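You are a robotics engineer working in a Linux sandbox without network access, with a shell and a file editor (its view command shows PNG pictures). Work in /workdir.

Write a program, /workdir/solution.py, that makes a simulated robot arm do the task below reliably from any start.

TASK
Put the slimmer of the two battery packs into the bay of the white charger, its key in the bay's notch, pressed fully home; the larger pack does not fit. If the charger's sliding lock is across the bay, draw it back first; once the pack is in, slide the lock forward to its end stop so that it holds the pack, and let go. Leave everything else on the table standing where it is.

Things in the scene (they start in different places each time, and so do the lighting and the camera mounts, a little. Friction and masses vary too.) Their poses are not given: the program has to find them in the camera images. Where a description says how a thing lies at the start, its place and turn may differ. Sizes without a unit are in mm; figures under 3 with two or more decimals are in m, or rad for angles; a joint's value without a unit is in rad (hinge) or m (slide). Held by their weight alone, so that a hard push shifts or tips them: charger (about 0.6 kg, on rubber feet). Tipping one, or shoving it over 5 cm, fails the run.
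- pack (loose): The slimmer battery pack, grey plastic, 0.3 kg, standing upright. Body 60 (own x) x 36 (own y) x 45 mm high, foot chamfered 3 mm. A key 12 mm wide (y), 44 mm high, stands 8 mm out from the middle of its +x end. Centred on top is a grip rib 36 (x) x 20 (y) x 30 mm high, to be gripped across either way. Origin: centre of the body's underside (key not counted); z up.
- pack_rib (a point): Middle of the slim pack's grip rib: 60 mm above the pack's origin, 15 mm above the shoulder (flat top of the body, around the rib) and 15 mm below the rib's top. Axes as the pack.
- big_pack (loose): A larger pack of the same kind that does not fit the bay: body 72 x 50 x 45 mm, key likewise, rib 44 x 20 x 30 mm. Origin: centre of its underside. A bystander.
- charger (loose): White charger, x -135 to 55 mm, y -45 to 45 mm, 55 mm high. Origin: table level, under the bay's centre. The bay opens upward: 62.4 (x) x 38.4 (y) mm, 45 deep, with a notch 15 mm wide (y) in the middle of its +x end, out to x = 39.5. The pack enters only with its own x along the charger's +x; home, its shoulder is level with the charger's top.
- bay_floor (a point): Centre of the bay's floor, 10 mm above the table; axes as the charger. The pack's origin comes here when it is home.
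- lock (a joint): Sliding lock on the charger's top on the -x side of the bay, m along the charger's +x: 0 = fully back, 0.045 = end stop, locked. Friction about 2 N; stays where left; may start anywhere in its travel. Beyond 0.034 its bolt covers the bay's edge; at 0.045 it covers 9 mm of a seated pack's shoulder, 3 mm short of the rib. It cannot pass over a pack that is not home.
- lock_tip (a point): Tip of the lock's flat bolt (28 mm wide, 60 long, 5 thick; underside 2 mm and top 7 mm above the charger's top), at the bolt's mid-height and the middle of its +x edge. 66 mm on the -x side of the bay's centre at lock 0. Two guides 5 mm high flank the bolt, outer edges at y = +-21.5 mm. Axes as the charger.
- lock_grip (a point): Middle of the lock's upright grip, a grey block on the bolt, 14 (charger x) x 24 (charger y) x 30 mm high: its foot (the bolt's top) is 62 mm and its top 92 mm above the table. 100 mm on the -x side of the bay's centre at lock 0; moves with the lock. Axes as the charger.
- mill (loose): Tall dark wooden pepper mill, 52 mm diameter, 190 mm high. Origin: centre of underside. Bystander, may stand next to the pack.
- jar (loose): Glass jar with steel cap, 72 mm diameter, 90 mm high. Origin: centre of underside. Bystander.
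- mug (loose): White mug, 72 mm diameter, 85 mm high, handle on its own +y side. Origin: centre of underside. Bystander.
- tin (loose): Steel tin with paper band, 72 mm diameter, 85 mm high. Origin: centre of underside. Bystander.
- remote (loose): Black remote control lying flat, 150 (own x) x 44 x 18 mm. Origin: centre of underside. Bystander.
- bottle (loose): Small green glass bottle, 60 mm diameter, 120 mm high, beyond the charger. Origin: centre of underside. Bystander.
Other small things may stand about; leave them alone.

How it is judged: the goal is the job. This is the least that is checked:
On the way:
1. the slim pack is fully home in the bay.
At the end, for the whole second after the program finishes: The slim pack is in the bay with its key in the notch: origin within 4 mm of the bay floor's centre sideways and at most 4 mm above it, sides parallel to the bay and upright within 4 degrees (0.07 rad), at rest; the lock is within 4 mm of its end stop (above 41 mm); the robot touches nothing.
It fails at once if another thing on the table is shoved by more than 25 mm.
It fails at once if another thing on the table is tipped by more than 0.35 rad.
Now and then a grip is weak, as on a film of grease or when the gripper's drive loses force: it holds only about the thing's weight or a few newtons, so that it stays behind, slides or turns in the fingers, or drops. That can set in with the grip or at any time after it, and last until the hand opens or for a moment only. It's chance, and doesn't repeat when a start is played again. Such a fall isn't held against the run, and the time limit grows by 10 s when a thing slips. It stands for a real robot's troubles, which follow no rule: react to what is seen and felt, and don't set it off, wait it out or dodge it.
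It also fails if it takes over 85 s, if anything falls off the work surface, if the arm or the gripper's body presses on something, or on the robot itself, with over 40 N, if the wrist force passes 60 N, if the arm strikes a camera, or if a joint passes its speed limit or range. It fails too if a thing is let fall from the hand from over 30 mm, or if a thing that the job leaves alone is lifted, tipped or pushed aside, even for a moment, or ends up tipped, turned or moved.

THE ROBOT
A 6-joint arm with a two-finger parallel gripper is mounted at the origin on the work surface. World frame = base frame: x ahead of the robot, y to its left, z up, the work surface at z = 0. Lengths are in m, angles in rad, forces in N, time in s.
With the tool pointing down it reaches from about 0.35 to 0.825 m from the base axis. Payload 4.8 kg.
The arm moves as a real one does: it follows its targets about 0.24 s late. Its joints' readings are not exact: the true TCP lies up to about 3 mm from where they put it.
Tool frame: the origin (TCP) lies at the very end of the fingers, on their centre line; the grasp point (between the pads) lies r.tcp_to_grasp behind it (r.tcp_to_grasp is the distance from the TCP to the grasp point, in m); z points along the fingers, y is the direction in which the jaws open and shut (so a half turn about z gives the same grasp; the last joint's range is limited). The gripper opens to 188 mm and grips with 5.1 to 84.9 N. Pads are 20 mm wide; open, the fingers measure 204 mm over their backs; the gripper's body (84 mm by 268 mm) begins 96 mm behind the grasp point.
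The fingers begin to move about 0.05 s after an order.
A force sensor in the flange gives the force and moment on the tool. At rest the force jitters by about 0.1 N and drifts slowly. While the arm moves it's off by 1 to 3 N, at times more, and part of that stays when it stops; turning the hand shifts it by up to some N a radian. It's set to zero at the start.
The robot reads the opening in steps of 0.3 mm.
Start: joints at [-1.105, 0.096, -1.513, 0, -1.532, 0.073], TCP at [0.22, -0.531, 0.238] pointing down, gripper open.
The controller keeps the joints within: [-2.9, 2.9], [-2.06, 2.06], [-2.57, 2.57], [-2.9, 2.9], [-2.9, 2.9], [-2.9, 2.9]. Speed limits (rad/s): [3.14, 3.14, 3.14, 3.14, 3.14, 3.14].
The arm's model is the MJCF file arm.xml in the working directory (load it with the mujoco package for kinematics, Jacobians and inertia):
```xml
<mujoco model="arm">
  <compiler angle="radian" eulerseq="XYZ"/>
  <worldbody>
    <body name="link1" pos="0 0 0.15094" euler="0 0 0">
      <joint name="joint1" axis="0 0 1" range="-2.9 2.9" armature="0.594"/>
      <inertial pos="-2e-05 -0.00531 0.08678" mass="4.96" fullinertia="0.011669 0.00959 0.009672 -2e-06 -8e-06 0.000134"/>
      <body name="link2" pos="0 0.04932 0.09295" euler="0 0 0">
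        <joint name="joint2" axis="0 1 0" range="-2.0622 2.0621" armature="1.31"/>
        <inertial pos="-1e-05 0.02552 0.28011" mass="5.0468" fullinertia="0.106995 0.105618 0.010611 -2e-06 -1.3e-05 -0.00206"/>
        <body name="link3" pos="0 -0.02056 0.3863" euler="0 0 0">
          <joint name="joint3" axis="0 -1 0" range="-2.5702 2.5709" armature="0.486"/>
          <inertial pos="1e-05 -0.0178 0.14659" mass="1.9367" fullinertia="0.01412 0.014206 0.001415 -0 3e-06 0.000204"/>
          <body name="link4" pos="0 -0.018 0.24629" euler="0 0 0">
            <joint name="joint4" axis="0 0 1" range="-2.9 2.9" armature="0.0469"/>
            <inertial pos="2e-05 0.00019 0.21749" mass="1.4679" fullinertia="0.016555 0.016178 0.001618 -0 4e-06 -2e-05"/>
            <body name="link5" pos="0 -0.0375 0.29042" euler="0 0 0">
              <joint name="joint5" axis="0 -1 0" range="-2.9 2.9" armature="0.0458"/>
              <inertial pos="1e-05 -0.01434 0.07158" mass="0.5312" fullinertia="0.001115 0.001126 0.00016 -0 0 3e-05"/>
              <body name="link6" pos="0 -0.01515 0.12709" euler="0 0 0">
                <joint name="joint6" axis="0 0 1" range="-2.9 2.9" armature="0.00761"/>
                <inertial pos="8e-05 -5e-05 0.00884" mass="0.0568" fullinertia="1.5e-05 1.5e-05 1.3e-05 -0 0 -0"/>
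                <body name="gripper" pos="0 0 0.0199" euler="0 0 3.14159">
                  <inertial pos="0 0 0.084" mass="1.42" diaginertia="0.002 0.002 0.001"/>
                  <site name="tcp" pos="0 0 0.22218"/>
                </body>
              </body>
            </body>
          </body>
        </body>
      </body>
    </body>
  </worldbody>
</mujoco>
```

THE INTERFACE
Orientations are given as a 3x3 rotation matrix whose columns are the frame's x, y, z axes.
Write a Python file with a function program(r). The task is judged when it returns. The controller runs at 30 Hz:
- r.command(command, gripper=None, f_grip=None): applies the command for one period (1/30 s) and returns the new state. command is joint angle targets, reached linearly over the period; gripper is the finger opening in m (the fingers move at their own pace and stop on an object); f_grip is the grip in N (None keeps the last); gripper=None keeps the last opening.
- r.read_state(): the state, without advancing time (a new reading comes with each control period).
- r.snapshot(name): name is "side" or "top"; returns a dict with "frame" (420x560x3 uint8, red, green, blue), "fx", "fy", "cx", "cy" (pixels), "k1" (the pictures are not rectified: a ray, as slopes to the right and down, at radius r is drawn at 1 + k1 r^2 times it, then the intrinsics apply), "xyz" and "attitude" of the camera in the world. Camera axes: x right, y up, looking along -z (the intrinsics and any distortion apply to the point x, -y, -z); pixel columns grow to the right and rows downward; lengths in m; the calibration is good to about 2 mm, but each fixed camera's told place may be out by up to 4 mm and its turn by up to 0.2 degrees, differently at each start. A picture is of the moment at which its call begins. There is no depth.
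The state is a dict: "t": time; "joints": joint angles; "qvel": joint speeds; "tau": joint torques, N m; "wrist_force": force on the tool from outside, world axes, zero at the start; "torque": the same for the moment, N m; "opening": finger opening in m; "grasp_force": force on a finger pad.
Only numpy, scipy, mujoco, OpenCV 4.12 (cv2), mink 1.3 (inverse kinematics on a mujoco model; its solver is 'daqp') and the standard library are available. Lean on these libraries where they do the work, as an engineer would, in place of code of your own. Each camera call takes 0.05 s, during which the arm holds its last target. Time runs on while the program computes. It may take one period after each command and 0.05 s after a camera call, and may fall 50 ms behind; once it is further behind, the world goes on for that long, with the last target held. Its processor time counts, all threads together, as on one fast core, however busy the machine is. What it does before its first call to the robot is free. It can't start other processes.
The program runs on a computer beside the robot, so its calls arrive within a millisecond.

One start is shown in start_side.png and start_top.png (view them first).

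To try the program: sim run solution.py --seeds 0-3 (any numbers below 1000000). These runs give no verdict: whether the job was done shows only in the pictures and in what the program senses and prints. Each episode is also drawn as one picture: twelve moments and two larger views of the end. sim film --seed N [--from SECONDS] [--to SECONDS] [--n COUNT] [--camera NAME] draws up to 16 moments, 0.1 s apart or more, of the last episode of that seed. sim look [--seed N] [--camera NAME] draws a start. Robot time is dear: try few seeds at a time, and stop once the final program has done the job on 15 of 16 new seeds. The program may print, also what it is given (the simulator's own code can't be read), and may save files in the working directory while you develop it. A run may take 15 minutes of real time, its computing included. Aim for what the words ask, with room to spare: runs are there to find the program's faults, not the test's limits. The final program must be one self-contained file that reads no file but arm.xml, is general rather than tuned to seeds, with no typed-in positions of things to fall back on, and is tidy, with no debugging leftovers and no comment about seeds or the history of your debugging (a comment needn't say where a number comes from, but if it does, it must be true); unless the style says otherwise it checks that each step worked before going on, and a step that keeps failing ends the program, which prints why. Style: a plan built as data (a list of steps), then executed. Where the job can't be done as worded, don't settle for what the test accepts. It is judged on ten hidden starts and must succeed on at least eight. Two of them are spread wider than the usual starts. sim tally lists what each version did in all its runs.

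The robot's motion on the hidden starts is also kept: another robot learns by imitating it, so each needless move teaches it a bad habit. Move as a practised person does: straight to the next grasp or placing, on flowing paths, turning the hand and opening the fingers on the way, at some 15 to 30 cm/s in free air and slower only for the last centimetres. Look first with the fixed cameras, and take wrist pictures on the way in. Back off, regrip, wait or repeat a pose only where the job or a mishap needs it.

View /workdir/start_side.png

View /workdir/start_top.png

```bash
cd /workdir; ls -la; sim --help; sim run --help; sim look --help; sim film --help; nproc; python -V
```

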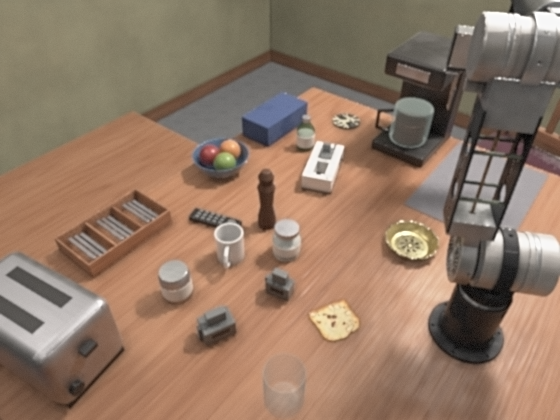

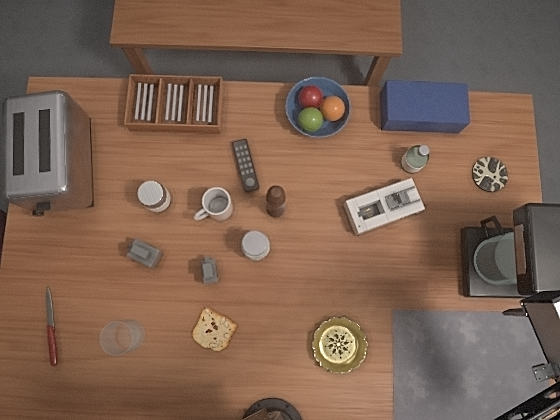

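```text
total 660
drwxr-xr-x  3 agent agent   4096 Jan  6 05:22 .
drwxr-xr-x 23 root  root    4096 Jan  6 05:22 ..
-rw-r--r--  1 agent agent   2080 Jan  1  1970 arm.xml
drwxr-xr-x  2 agent agent   4096 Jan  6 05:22 pics
-rw-r--r--  1 agent agent 314862 Jan  1  1970 start_side.png
-rw-r--r--  1 agent agent 340426 Jan  1  1970 start_top.png
usage: sim [-h] {run,look,film,tally} ...

positional arguments:
  {run,look,film,tally}

options:
  -h, --help            show this help message and exit
usage: sim run [-h] [--seeds SEEDS] [--film] program

positional arguments:
  program

options:
  -h, --help     show this help message and exit
  --seeds SEEDS
  --film
usage: sim look [-h] [--seed SEED] [--camera CAMERA]

options:
  -h, --help       show this help message and exit
  --seed SEED
  --camera CAMERA
usage: sim film [-h] [--seed SEED] [--from START] [--to STOP] [--n N]
                [--camera CAMERA]

options:
  -h, --help       show this help message and exit
  --seed SEED
  --from START
  --to STOP
  --n N
  --camera CAMERA
4
Python 3.13.15
```

```bash
cd /workdir; mkdir -p dev data; cat > dev/snap.py <<'E'
import pickle, time, numpy as np
def program(r):
    s=r.read_state(); print(s, r.tcp_to_grasp, [a for a in dir(r) if not a.startswith('_')])
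    d={n:[r.snapshot(n) for _ in range(3)] for n in ("top","side")}
    for n in d: print(n,{k:v for k,v in d[n][0].items() if k!='frame'})
    pickle.dump(d,open('/workdir/data/snap_%d.pkl'%time.time_ns(),'wb'))
E
time sim run dev/snap.py --seeds 0-3; ls -la data pics; sim look --seed 1; sim tally
```

```text
seed 0: ran (1.6 s)
  peaks (forces smoothed over 0.04 s; joint_speed as a share of its limit): {'wrist_N': 0.08, 'joint_speed': 0.0}
  printed:
    {'t': 0.0, 'joints': array([-1.1053074 ,  0.10125897, -1.51325807,  0.00500739, -1.5279893 ,
            0.0754766 ]), 'qvel': array([ 1.97525742e-03, -8.94089650e-04, -1.80771041e-03, -8.53271450e-04,
           -3.05992440e-03, -4.10263700e-05]), 'tau': array([ 1.72250023e-02, -2.25137361e+01,  2.57914259e+01, -1.39764226e+00,
           -5.69314238e-02,  8.52141748e-03]), 'wrist_force': array([0., 0., 0.]), 'torque': array([-4.07764706e-05, -5.73737968e-04,  3.47060064e-04]), 'grasp_force': 0.0, 'opening': 0.188185} 0.0115 ['MotionError', 'command', 'read_state', 'snapshot', 'tcp_to_grasp']
    top {'fx': 445.6385488575043, 'fy': 445.6385488575043, 'cx': 281.9632564672533, 'cy': 214.1537689534967, 'k1': -0.05854967887206731, 'xyz': array([ 0.32934199, -0.01048359,  1.19616699]), 'attitude': array([[-0.0058732 ,  0.98277239, -0.18472662],
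           [-0.99998099, -0.00542543,  0.00292932],
           [ 0.00187663,  0.18474032,  0.98278558]])}
    side {'fx': 458.81574367266705, 'fy': 458.81574367266705, 'cx': 281.43646579716795, 'cy': 209.31830311588615, 'k1': 4.538604249916413e-05, 'xyz': array([-0.03931281,  0.70467843,  0.86909863]), 'attitude': array([[-0.76998726,  0.42433369, -0.47650869],
           [-0.63793015, -0.49694438,  0.58829534],
           [ 0.01283522,  0.75695918,  0.6533361 ]])}
seed 1: ran (1.6 s)
  peaks (forces smoothed over 0.04 s; joint_speed as a share of its limit): {'wrist_N': 0.08, 'joint_speed': 0.0}
  printed:
    {'t': 0.0, 'joints': array([-1.105287  ,  0.10127106, -1.51327616,  0.00499332, -1.52798599,
            0.07524751]), 'qvel': array([-2.16167694e-04,  5.69543416e-04, -1.89881265e-03, -3.15500124e-05,
            3.54660117e-03,  2.23844267e-03]), 'tau': array([ 2.18312022e-02, -2.25411335e+01,  2.58020516e+01, -1.39400672e+00,
           -3.35039451e-02,  1.98005522e-02]), 'wrist_force': array([0., 0., 0.]), 'torque': array([0.00664995, 0.00443304, 0.00250577]), 'grasp_force': 0.0, 'opening': 0.188185} 0.0115 ['MotionError', 'command', 'read_state', 'snapshot', 'tcp_to_grasp']
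    top {'fx': 445.6385488575043, 'fy': 445.6385488575043, 'cx': 281.9632564672533, 'cy': 214.1537689534967, 'k1': -0.05854967887206731, 'xyz': array([ 3.14309519e-01, -6.66005643e-04,  1.21881437e+00]), 'attitude': array([[-1.98858534e-02,  9.81052043e-01, -1.92721151e-01],
           [-9.99796726e-01, -2.01539901e-02,  5.69205687e-04],
           [-3.32567978e-03,  1.92693295e-01,  9.81253399e-01]])}
    side {'fx': 458.81574367266705, 'fy': 458.81574367266705, 'cx': 281.43646579716795, 'cy': 209.31830311588615, 'k1': 4.538604249916413e-05, 'xyz': array([-0.03980191,  0.71921524,  0.88327663]), 'attitude': array([[-0.7884326 ,  0.39546555, -0.47114863],
           [-0.61487759, -0.52824031,  0.58556615],
           [-0.01730846,  0.75137818,  0.65964479]])}
seed 2: ran (1.6 s)
  peaks (forces smoothed over 0.04 s; joint_speed as a share of its limit): {'wrist_N': 0.08, 'joint_speed': 0.0}
  printed:
    {'t': 0.0, 'joints': array([-1.10526948,  0.10127146, -1.51326765,  0.00500523, -1.52800038,
            0.07526888]), 'qvel': array([-0.00055327, -0.00136728,  0.00290975,  0.00126994,  0.00168438,
           -0.00212313]), 'tau': array([ 1.72838923e-02, -2.25601785e+01,  2.57912121e+01, -1.39760513e+00,
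           -5.50213349e-02, -1.52314495e-02]), 'wrist_force': array([0., 0., 0.]), 'torque': array([-0.00010208,  0.00096609,  0.00072852]), 'grasp_force': 0.0, 'opening': 0.188185} 0.0115 ['MotionError', 'command', 'read_state', 'snapshot', 'tcp_to_grasp']
    top {'fx': 445.6385488575043, 'fy': 445.6385488575043, 'cx': 281.9632564672533, 'cy': 214.1537689534967, 'k1': -0.05854967887206731, 'xyz': array([0.32398563, 0.01724576, 1.22188928]), 'attitude': array([[ 0.01469339,  0.98217191, -0.18740982],
           [-0.99949152,  0.01973176,  0.02504709],
           [ 0.02829848,  0.1869465 ,  0.98196242]])}
    side {'fx': 458.81574367266705, 'fy': 458.81574367266705, 'cx': 281.43646579716795, 'cy': 209.31830311588615, 'k1': 4.538604249916413e-05, 'xyz': array([-0.04408177,  0.72191438,  0.90467954]), 'attitude': array([[-0.77499297,  0.41761308, -0.47432607],
           [-0.6319608 , -0.50809963,  0.58520108],
           [ 0.00338273,  0.75328221,  0.65768874]])}
seed 3: ran (1.6 s)
  peaks (forces smoothed over 0.04 s; joint_speed as a share of its limit): {'wrist_N': 0.08, 'joint_speed': 0.0}
  printed:
    {'t': 0.0, 'joints': array([-1.10528265,  0.101269  , -1.51328102,  0.00500367, -1.52796778,
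            0.07525544]), 'qvel': array([-0.00119505,  0.00156355,  0.00159979,  0.00210678, -0.00080325,
           -0.00156845]), 'tau': array([-4.53205638e-04, -2.25915467e+01,  2.57858557e+01, -1.37379473e+00,
           -4.50118963e-02, -2.99955631e-03]), 'wrist_force': array([0., 0., 0.]), 'torque': array([-0.00523514,  0.00081997,  0.00399088]), 'grasp_force': 0.0, 'opening': 0.188185} 0.0115 ['MotionError', 'command', 'read_state', 'snapshot', 'tcp_to_grasp']
    top {'fx': 445.6385488575043, 'fy': 445.6385488575043, 'cx': 281.9632564672533, 'cy': 214.1537689534967, 'k1': -0.05854967887206731, 'xyz': array([3.37248068e-01, 3.23001360e-04, 1.22322153e+00]), 'attitude': array([[ 0.02306856,  0.9871182 , -0.1583209 ],
           [-0.99970432,  0.02155877, -0.01124728],
           [-0.00768919,  0.15853354,  0.98732365]])}
    side {'fx': 458.81574367266705, 'fy': 458.81574367266705, 'cx': 281.43646579716795, 'cy': 209.31830311588615, 'k1': 4.538604249916413e-05, 'xyz': array([-0.05972172,  0.72661554,  0.86885081]), 'attitude': array([[-0.78051411,  0.40232437, -0.47846925],
           [-0.62506717, -0.49072911,  0.60702222],
           [ 0.00942105,  0.77286483,  0.63450075]])}
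4 run
data:
total 16568
drwxr-xr-x 2 agent agent    4096 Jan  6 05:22 .
drwxr-xr-x 5 agent agent    4096 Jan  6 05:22 ..
-rw-r--r-- 1 agent agent 4235439 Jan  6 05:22 snap_1799212963400080496.pkl
-rw-r--r-- 1 agent agent 4235439 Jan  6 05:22 snap_1799212963404056979.pkl
-rw-r--r-- 1 agent agent 4235439 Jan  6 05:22 snap_1799212963410845474.pkl
-rw-r--r-- 1 agent agent 4235439 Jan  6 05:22 snap_1799212963420431091.pkl

pics:
total 8
drwxr-xr-x 2 agent agent 4096 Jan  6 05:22 .
drwxr-xr-x 5 agent agent 4096 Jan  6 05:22 ..
picture: /workdir/pics/look_1.png
version 1, dev/snap.py: 4 runs, on seeds 0-3; peak wrist force 0 N, highest fall 0 mm, largest shift of a thing to be left alone 0 mm
The program as it stands hasn't run.

real	0m4.651s
user	0m0.020s
sys	0m0.008s
```

```bash
cd /workdir; cat > dev/snap.py <<'E'
import pickle, time, numpy as np
def program(r):
    d={n:[r.snapshot(n) for _ in range(3)] for n in ("top","side")}
    f='/workdir/data/snap_%d.pkl'%time.time_ns()
    pickle.dump(d,open(f,'wb')); print(f)
E
sim run dev/snap.py --seeds 4-15 > log.txt
python - <<'E'
import re,os,glob,pickle
t=open('log.txt').read()
for s,f in re.findall(r'seed (\d+):.*?(/workdir/data/snap_\d+.pkl)',t,re.S): os.rename(f,f'data/s{s}.pkl')
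X={0.32934:0,0.31431:1,0.32399:2,0.33725:3}
for f in glob.glob('data/snap_*'):
    d=pickle.load(open(f,'rb')); os.rename(f,f"data/s{X[round(d['top'][0]['xyz'][0],5)]}.pkl")
import cv2,numpy as np
for n in('top','side'):
  for k in range(2):
    ims=[pickle.load(open(f'data/s{s}.pkl','rb'))[n][0]['frame'][:,:,::-1] for s in range(8*k,8*k+8)]
    ims.append(ims[0]*0)
    cv2.imwrite(f'pics/all_{n}{k}.png',np.vstack([np.hstack(ims[i*3:i*3+3]) for i in range(3)]))
E
```

View /workdir/pics/all_top0.png

View /workdir/pics/all_side0.png

View /workdir/pics/all_top1.png

View /workdir/pics/all_side1.png

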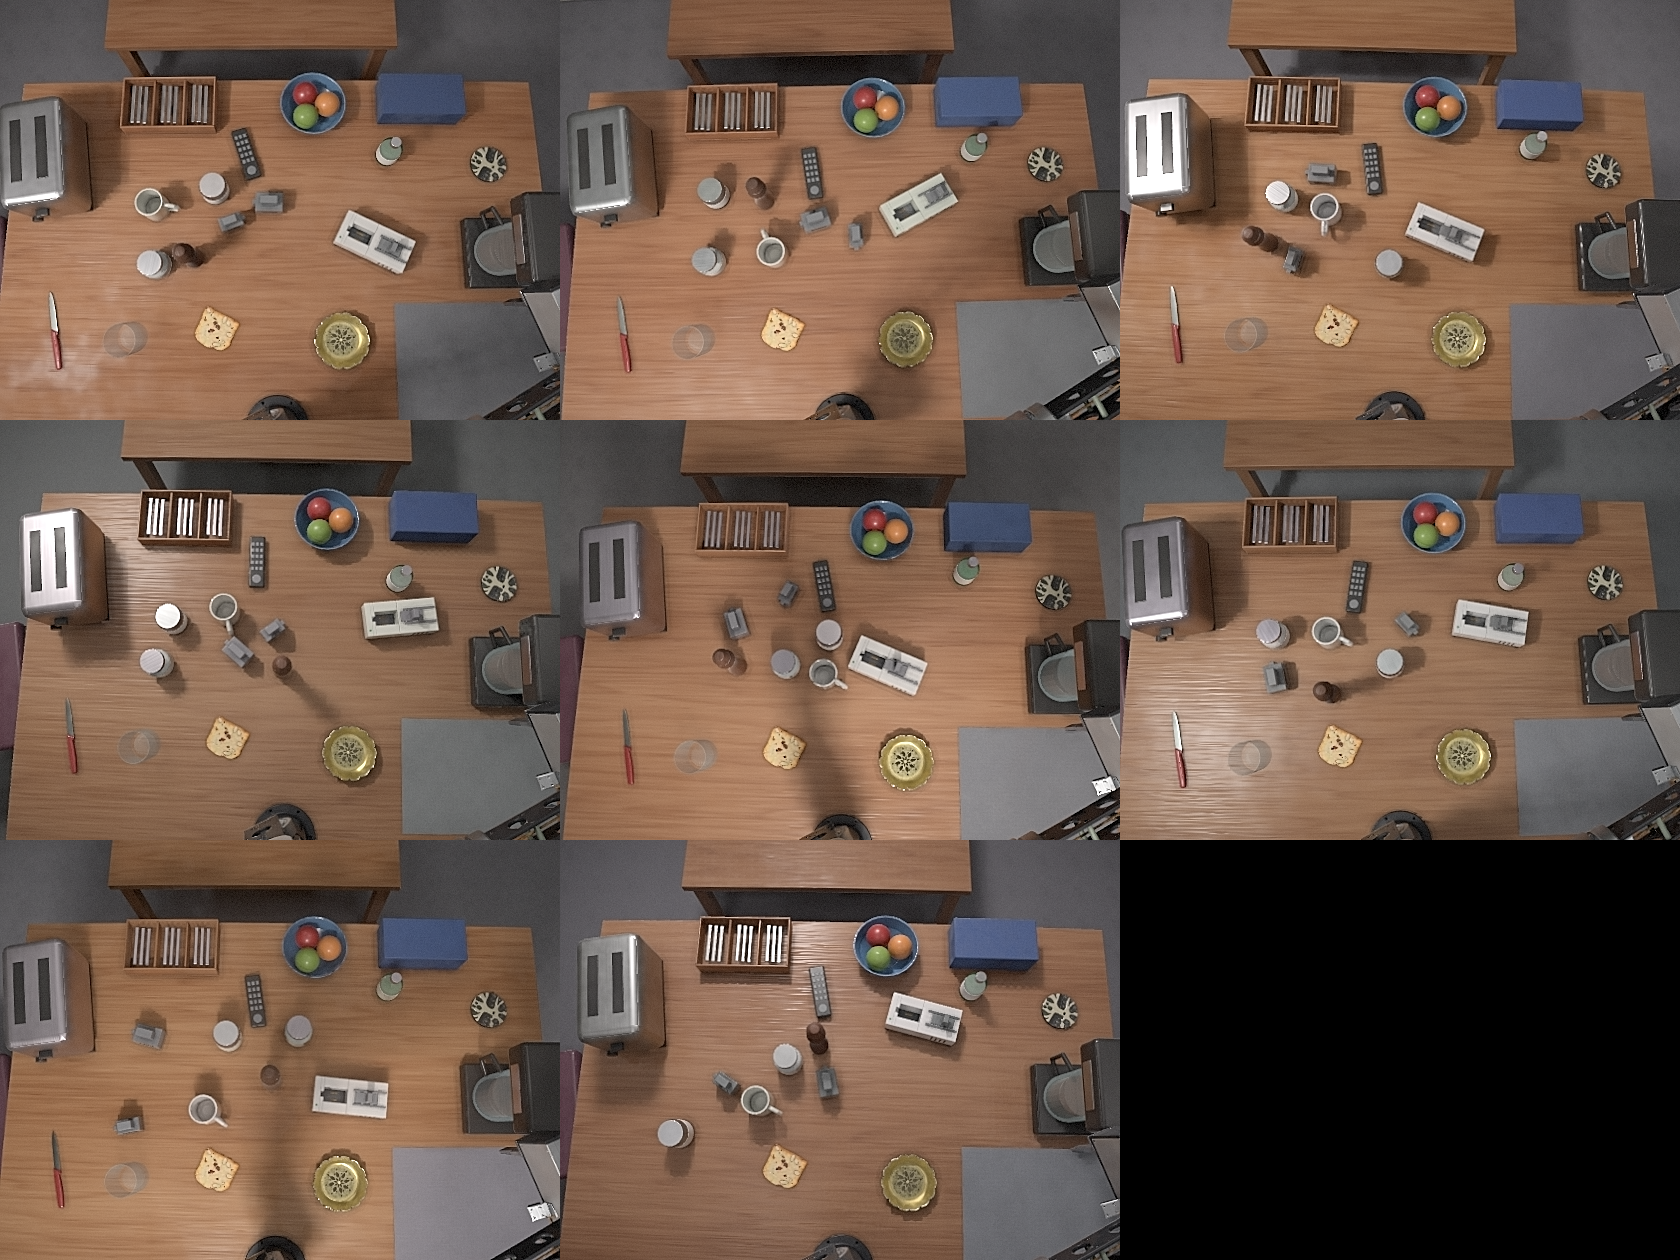

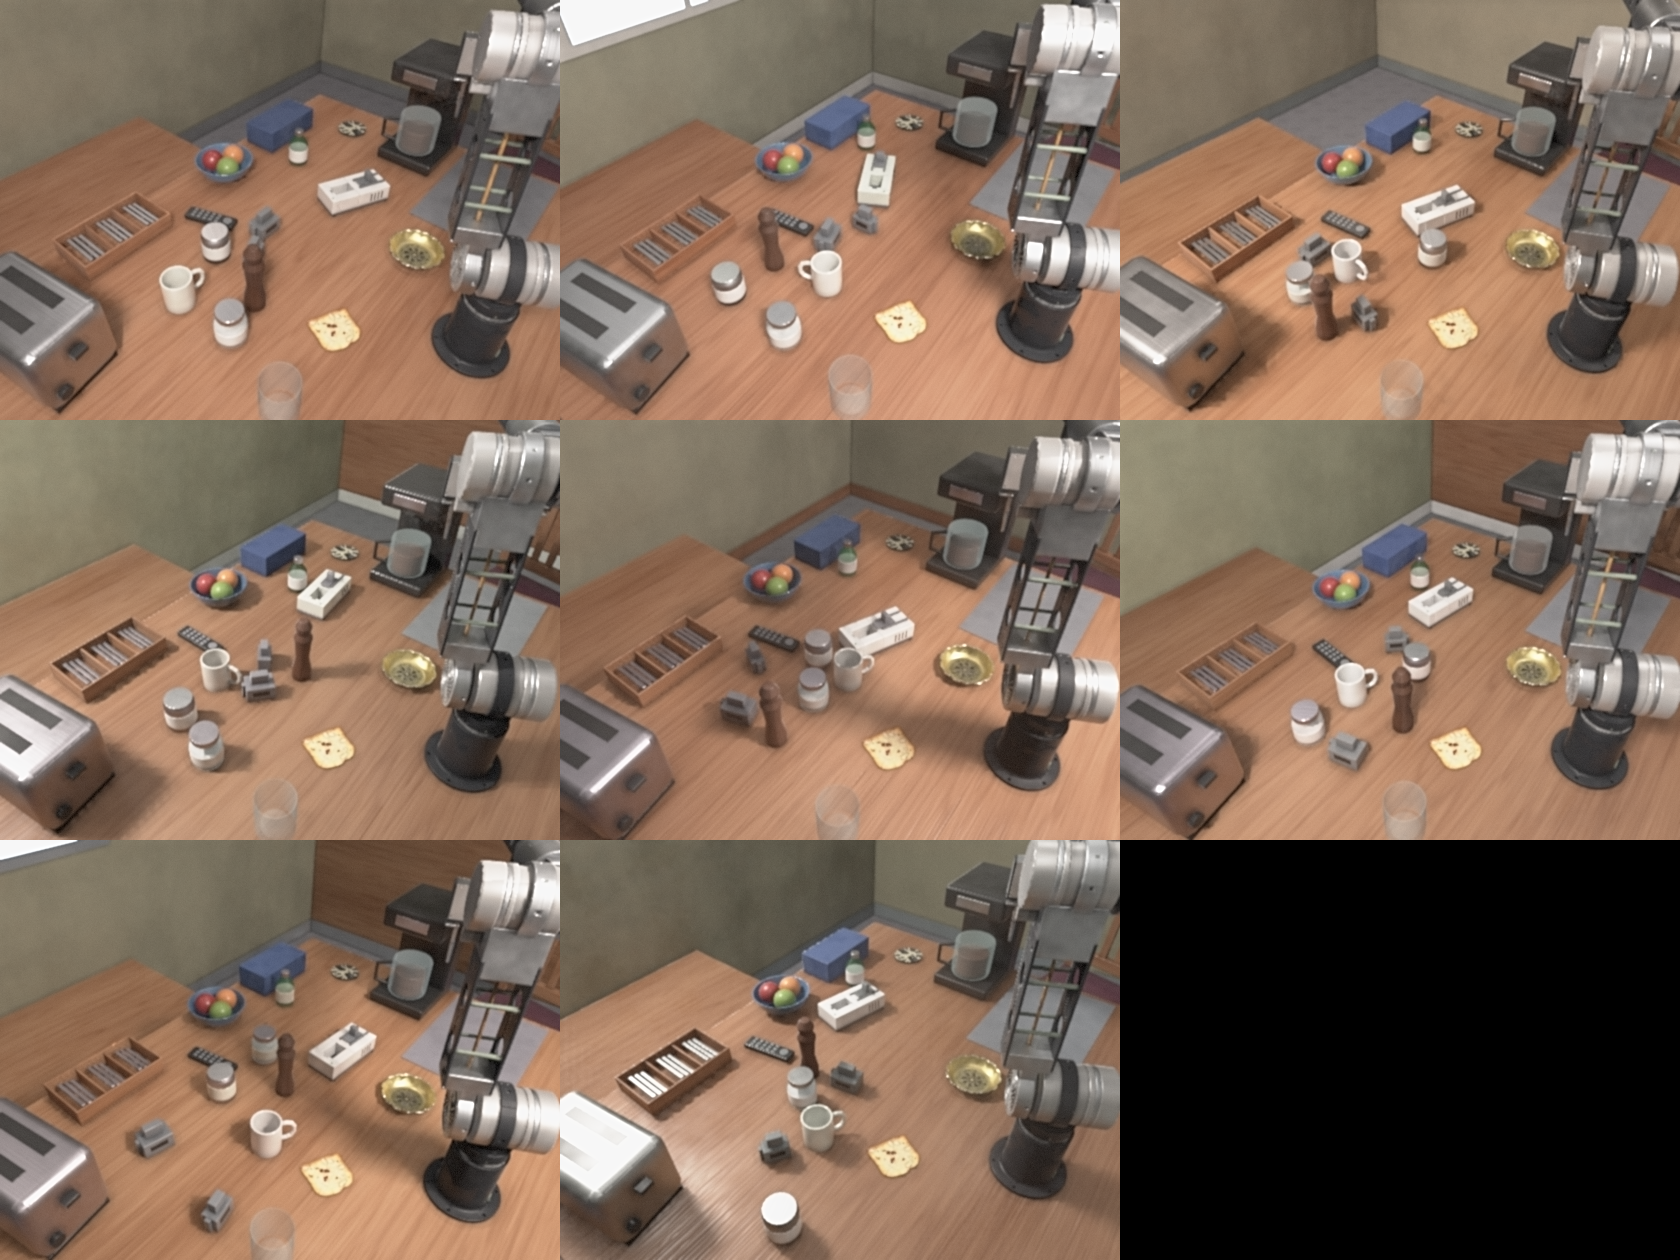

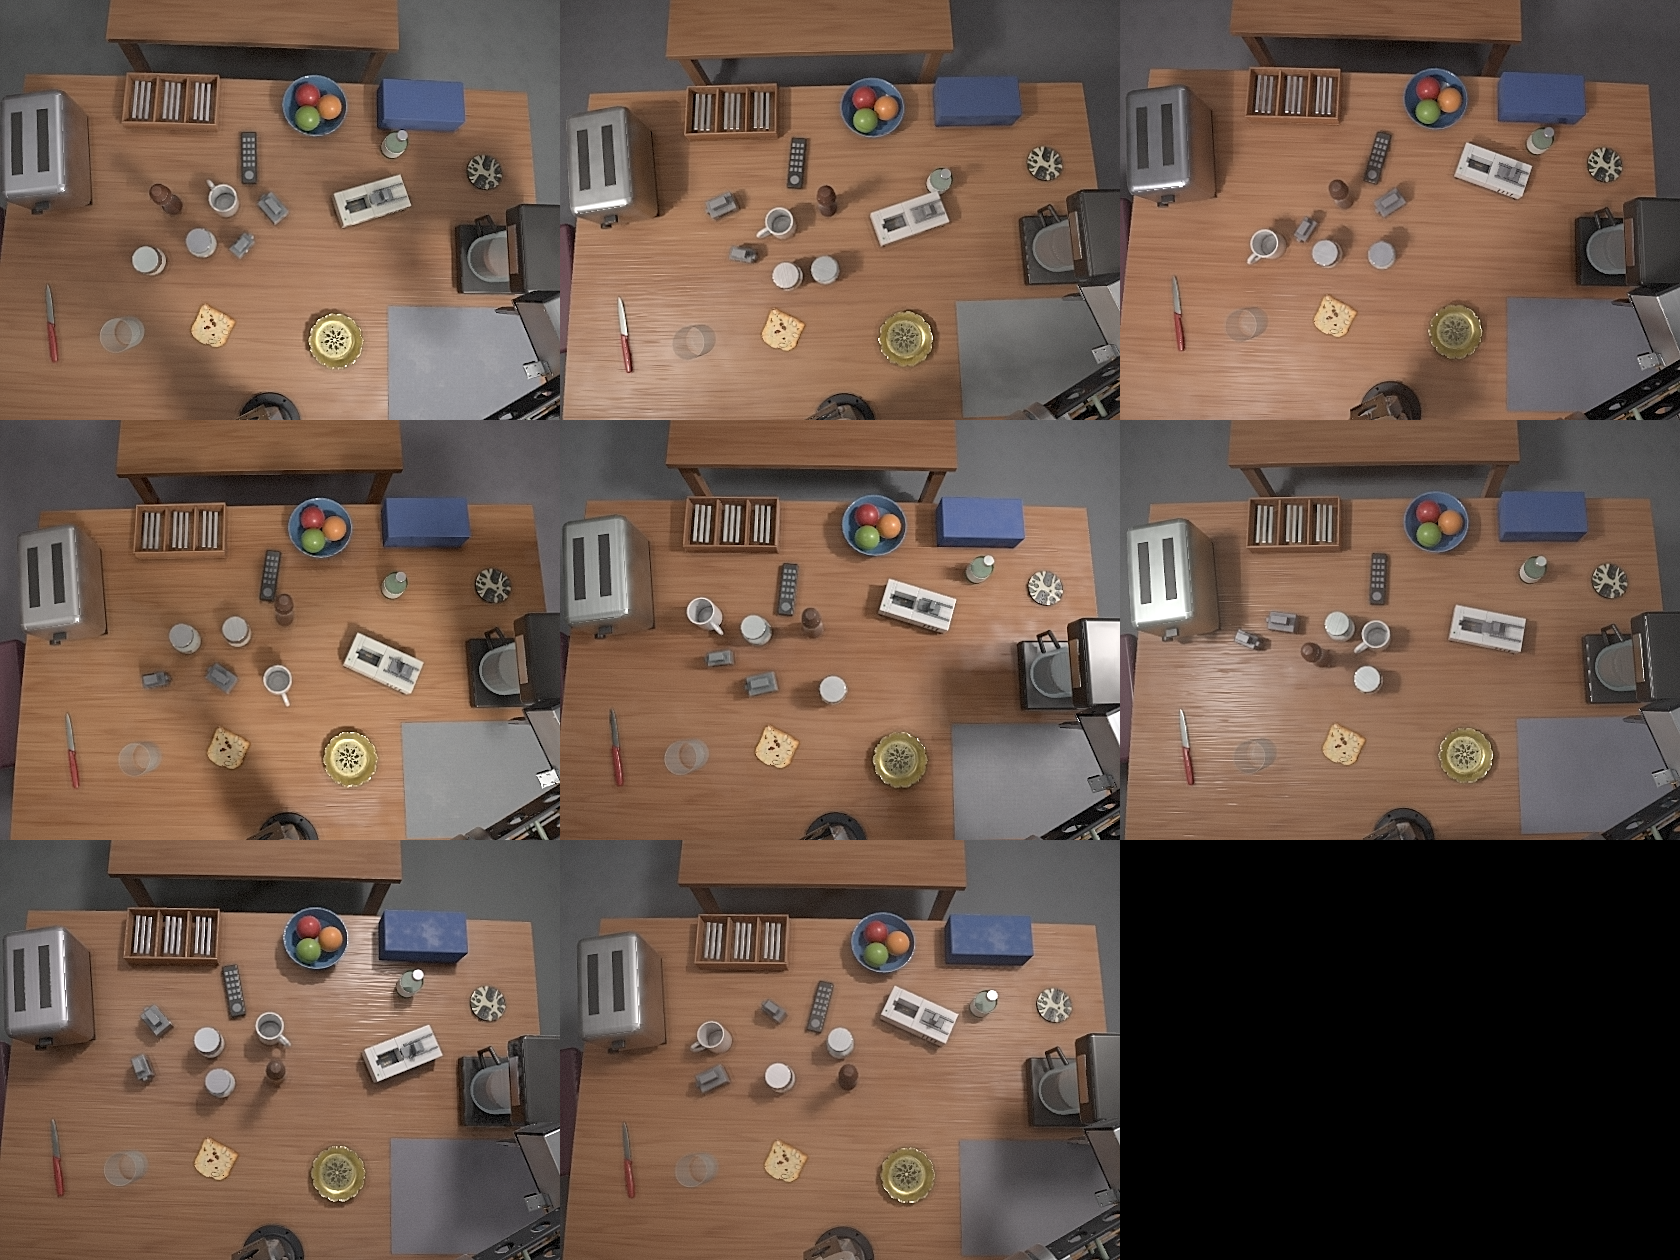

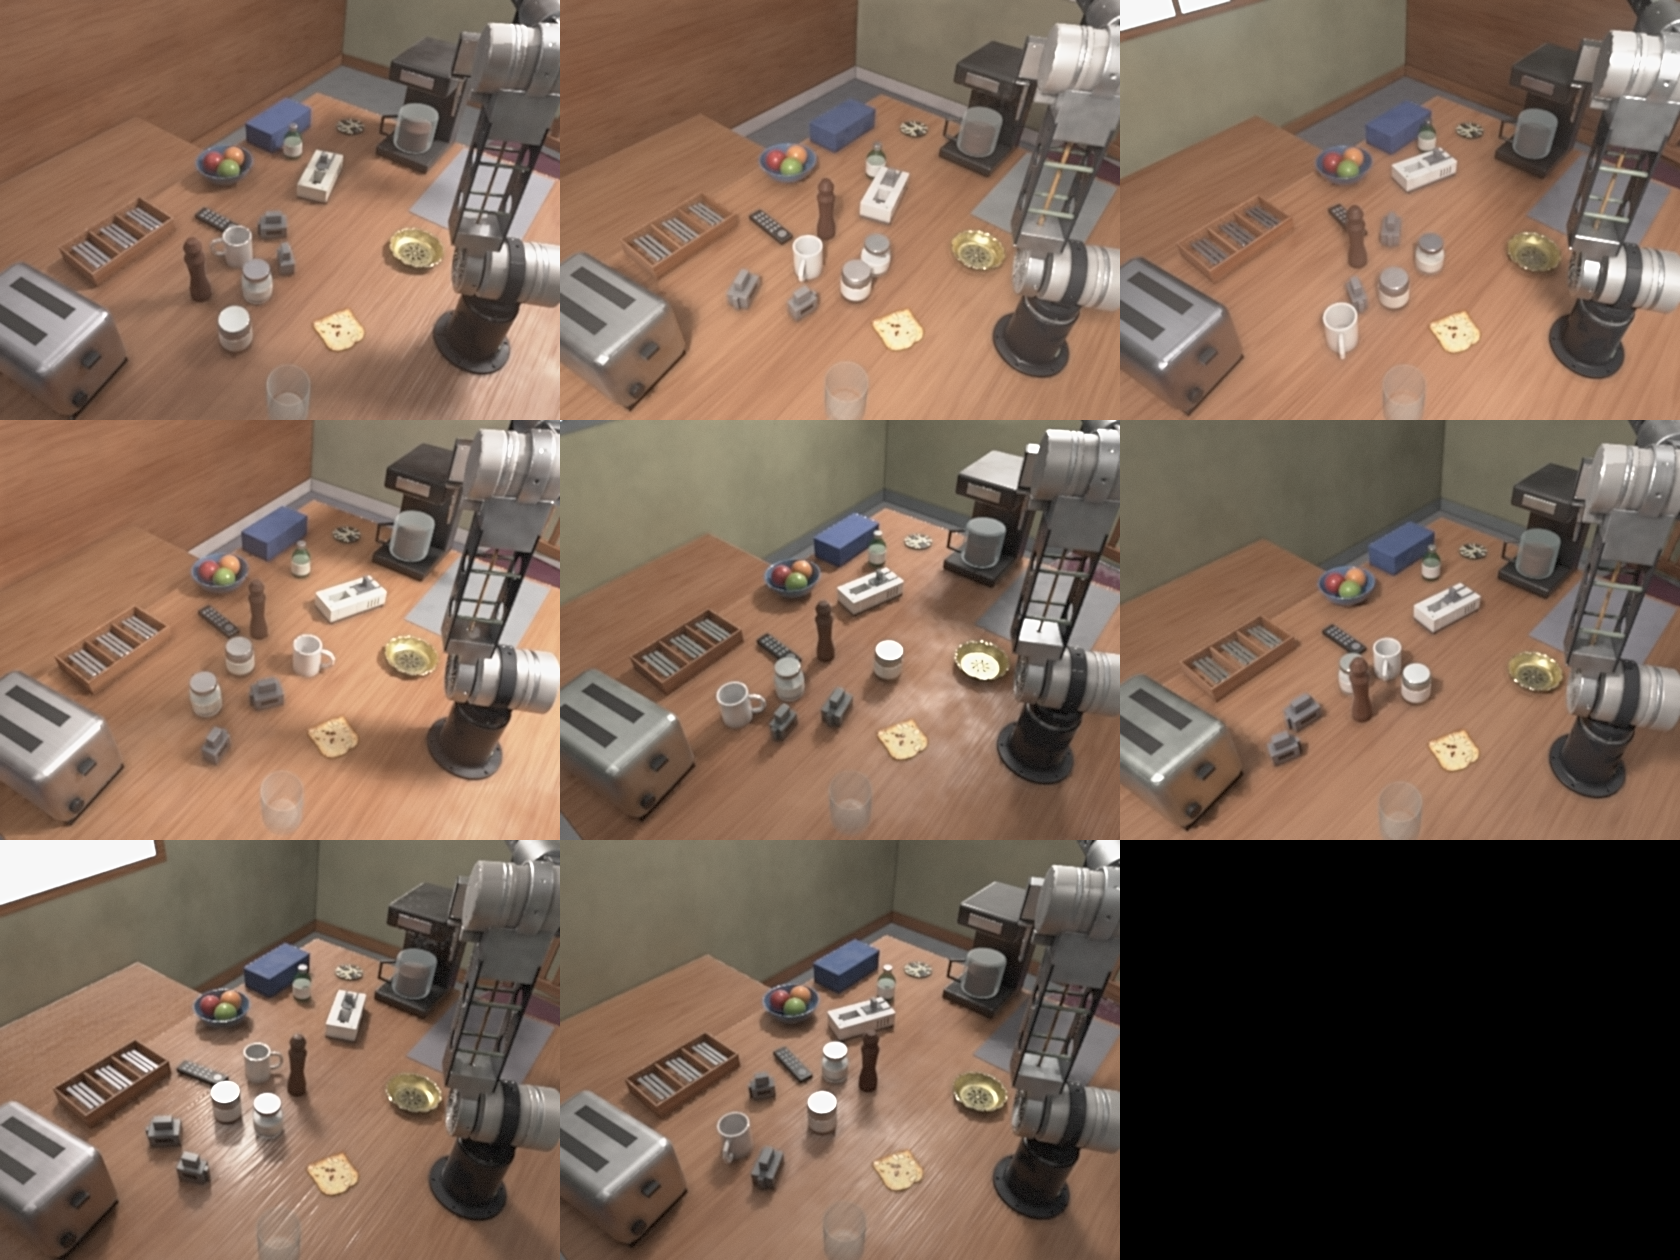

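```bash
cd /workdir; cat > dev/zoom.py <<'E'
import pickle,cv2,numpy as np
P={0:((232,222),(374,241),(258,245),(353,190)),1:((296,236),(358,205),(305,220),(317,178)),2:((174,260),(324,232),(245,315),(318,208)),3:((273,209),(400,198),(264,234),(324,172)),6:((129,284),(350,257),(216,370),(342,210)),14:((143,228),(402,214),(193,328),(346,174))}
rows=[]
for s,p in P.items():
    d=pickle.load(open(f'data/s{s}.pkl','rb'))
    row=[]
    for (u,v),n,h in zip(p,('top','top','side','side'),(25,50,25,50)):
        im=np.mean([x['frame'] for x in d[n]],0).astype(np.uint8)[:,:,::-1]
        row.append(cv2.resize(im[v-h:v+h,u-h:u+h],(400,400),interpolation=cv2.INTER_CUBIC))
    rows.append(np.hstack(row))
    print(np.std(d['top'][0]['frame'].astype(float)-d['top'][1]['frame']),np.std(d['side'][0]['frame'].astype(float)-d['side'][1]['frame']))
cv2.imwrite('pics/z.png',np.vstack(rows[:3]));cv2.imwrite('pics/z2.png',np.vstack(rows[3:]))
E
python dev/zoom.py
```

View /workdir/pics/z.png

View /workdir/pics/z2.png

```text
3.5758801824299216 2.1187920218589804
3.6892060145631116 2.0428734805611666
3.4806463859326824 2.077773926171724
3.6321590514712296 2.148379805657583
3.6192296969943936 2.1623282044434
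3.7209309753858855 2.312937464451382
```

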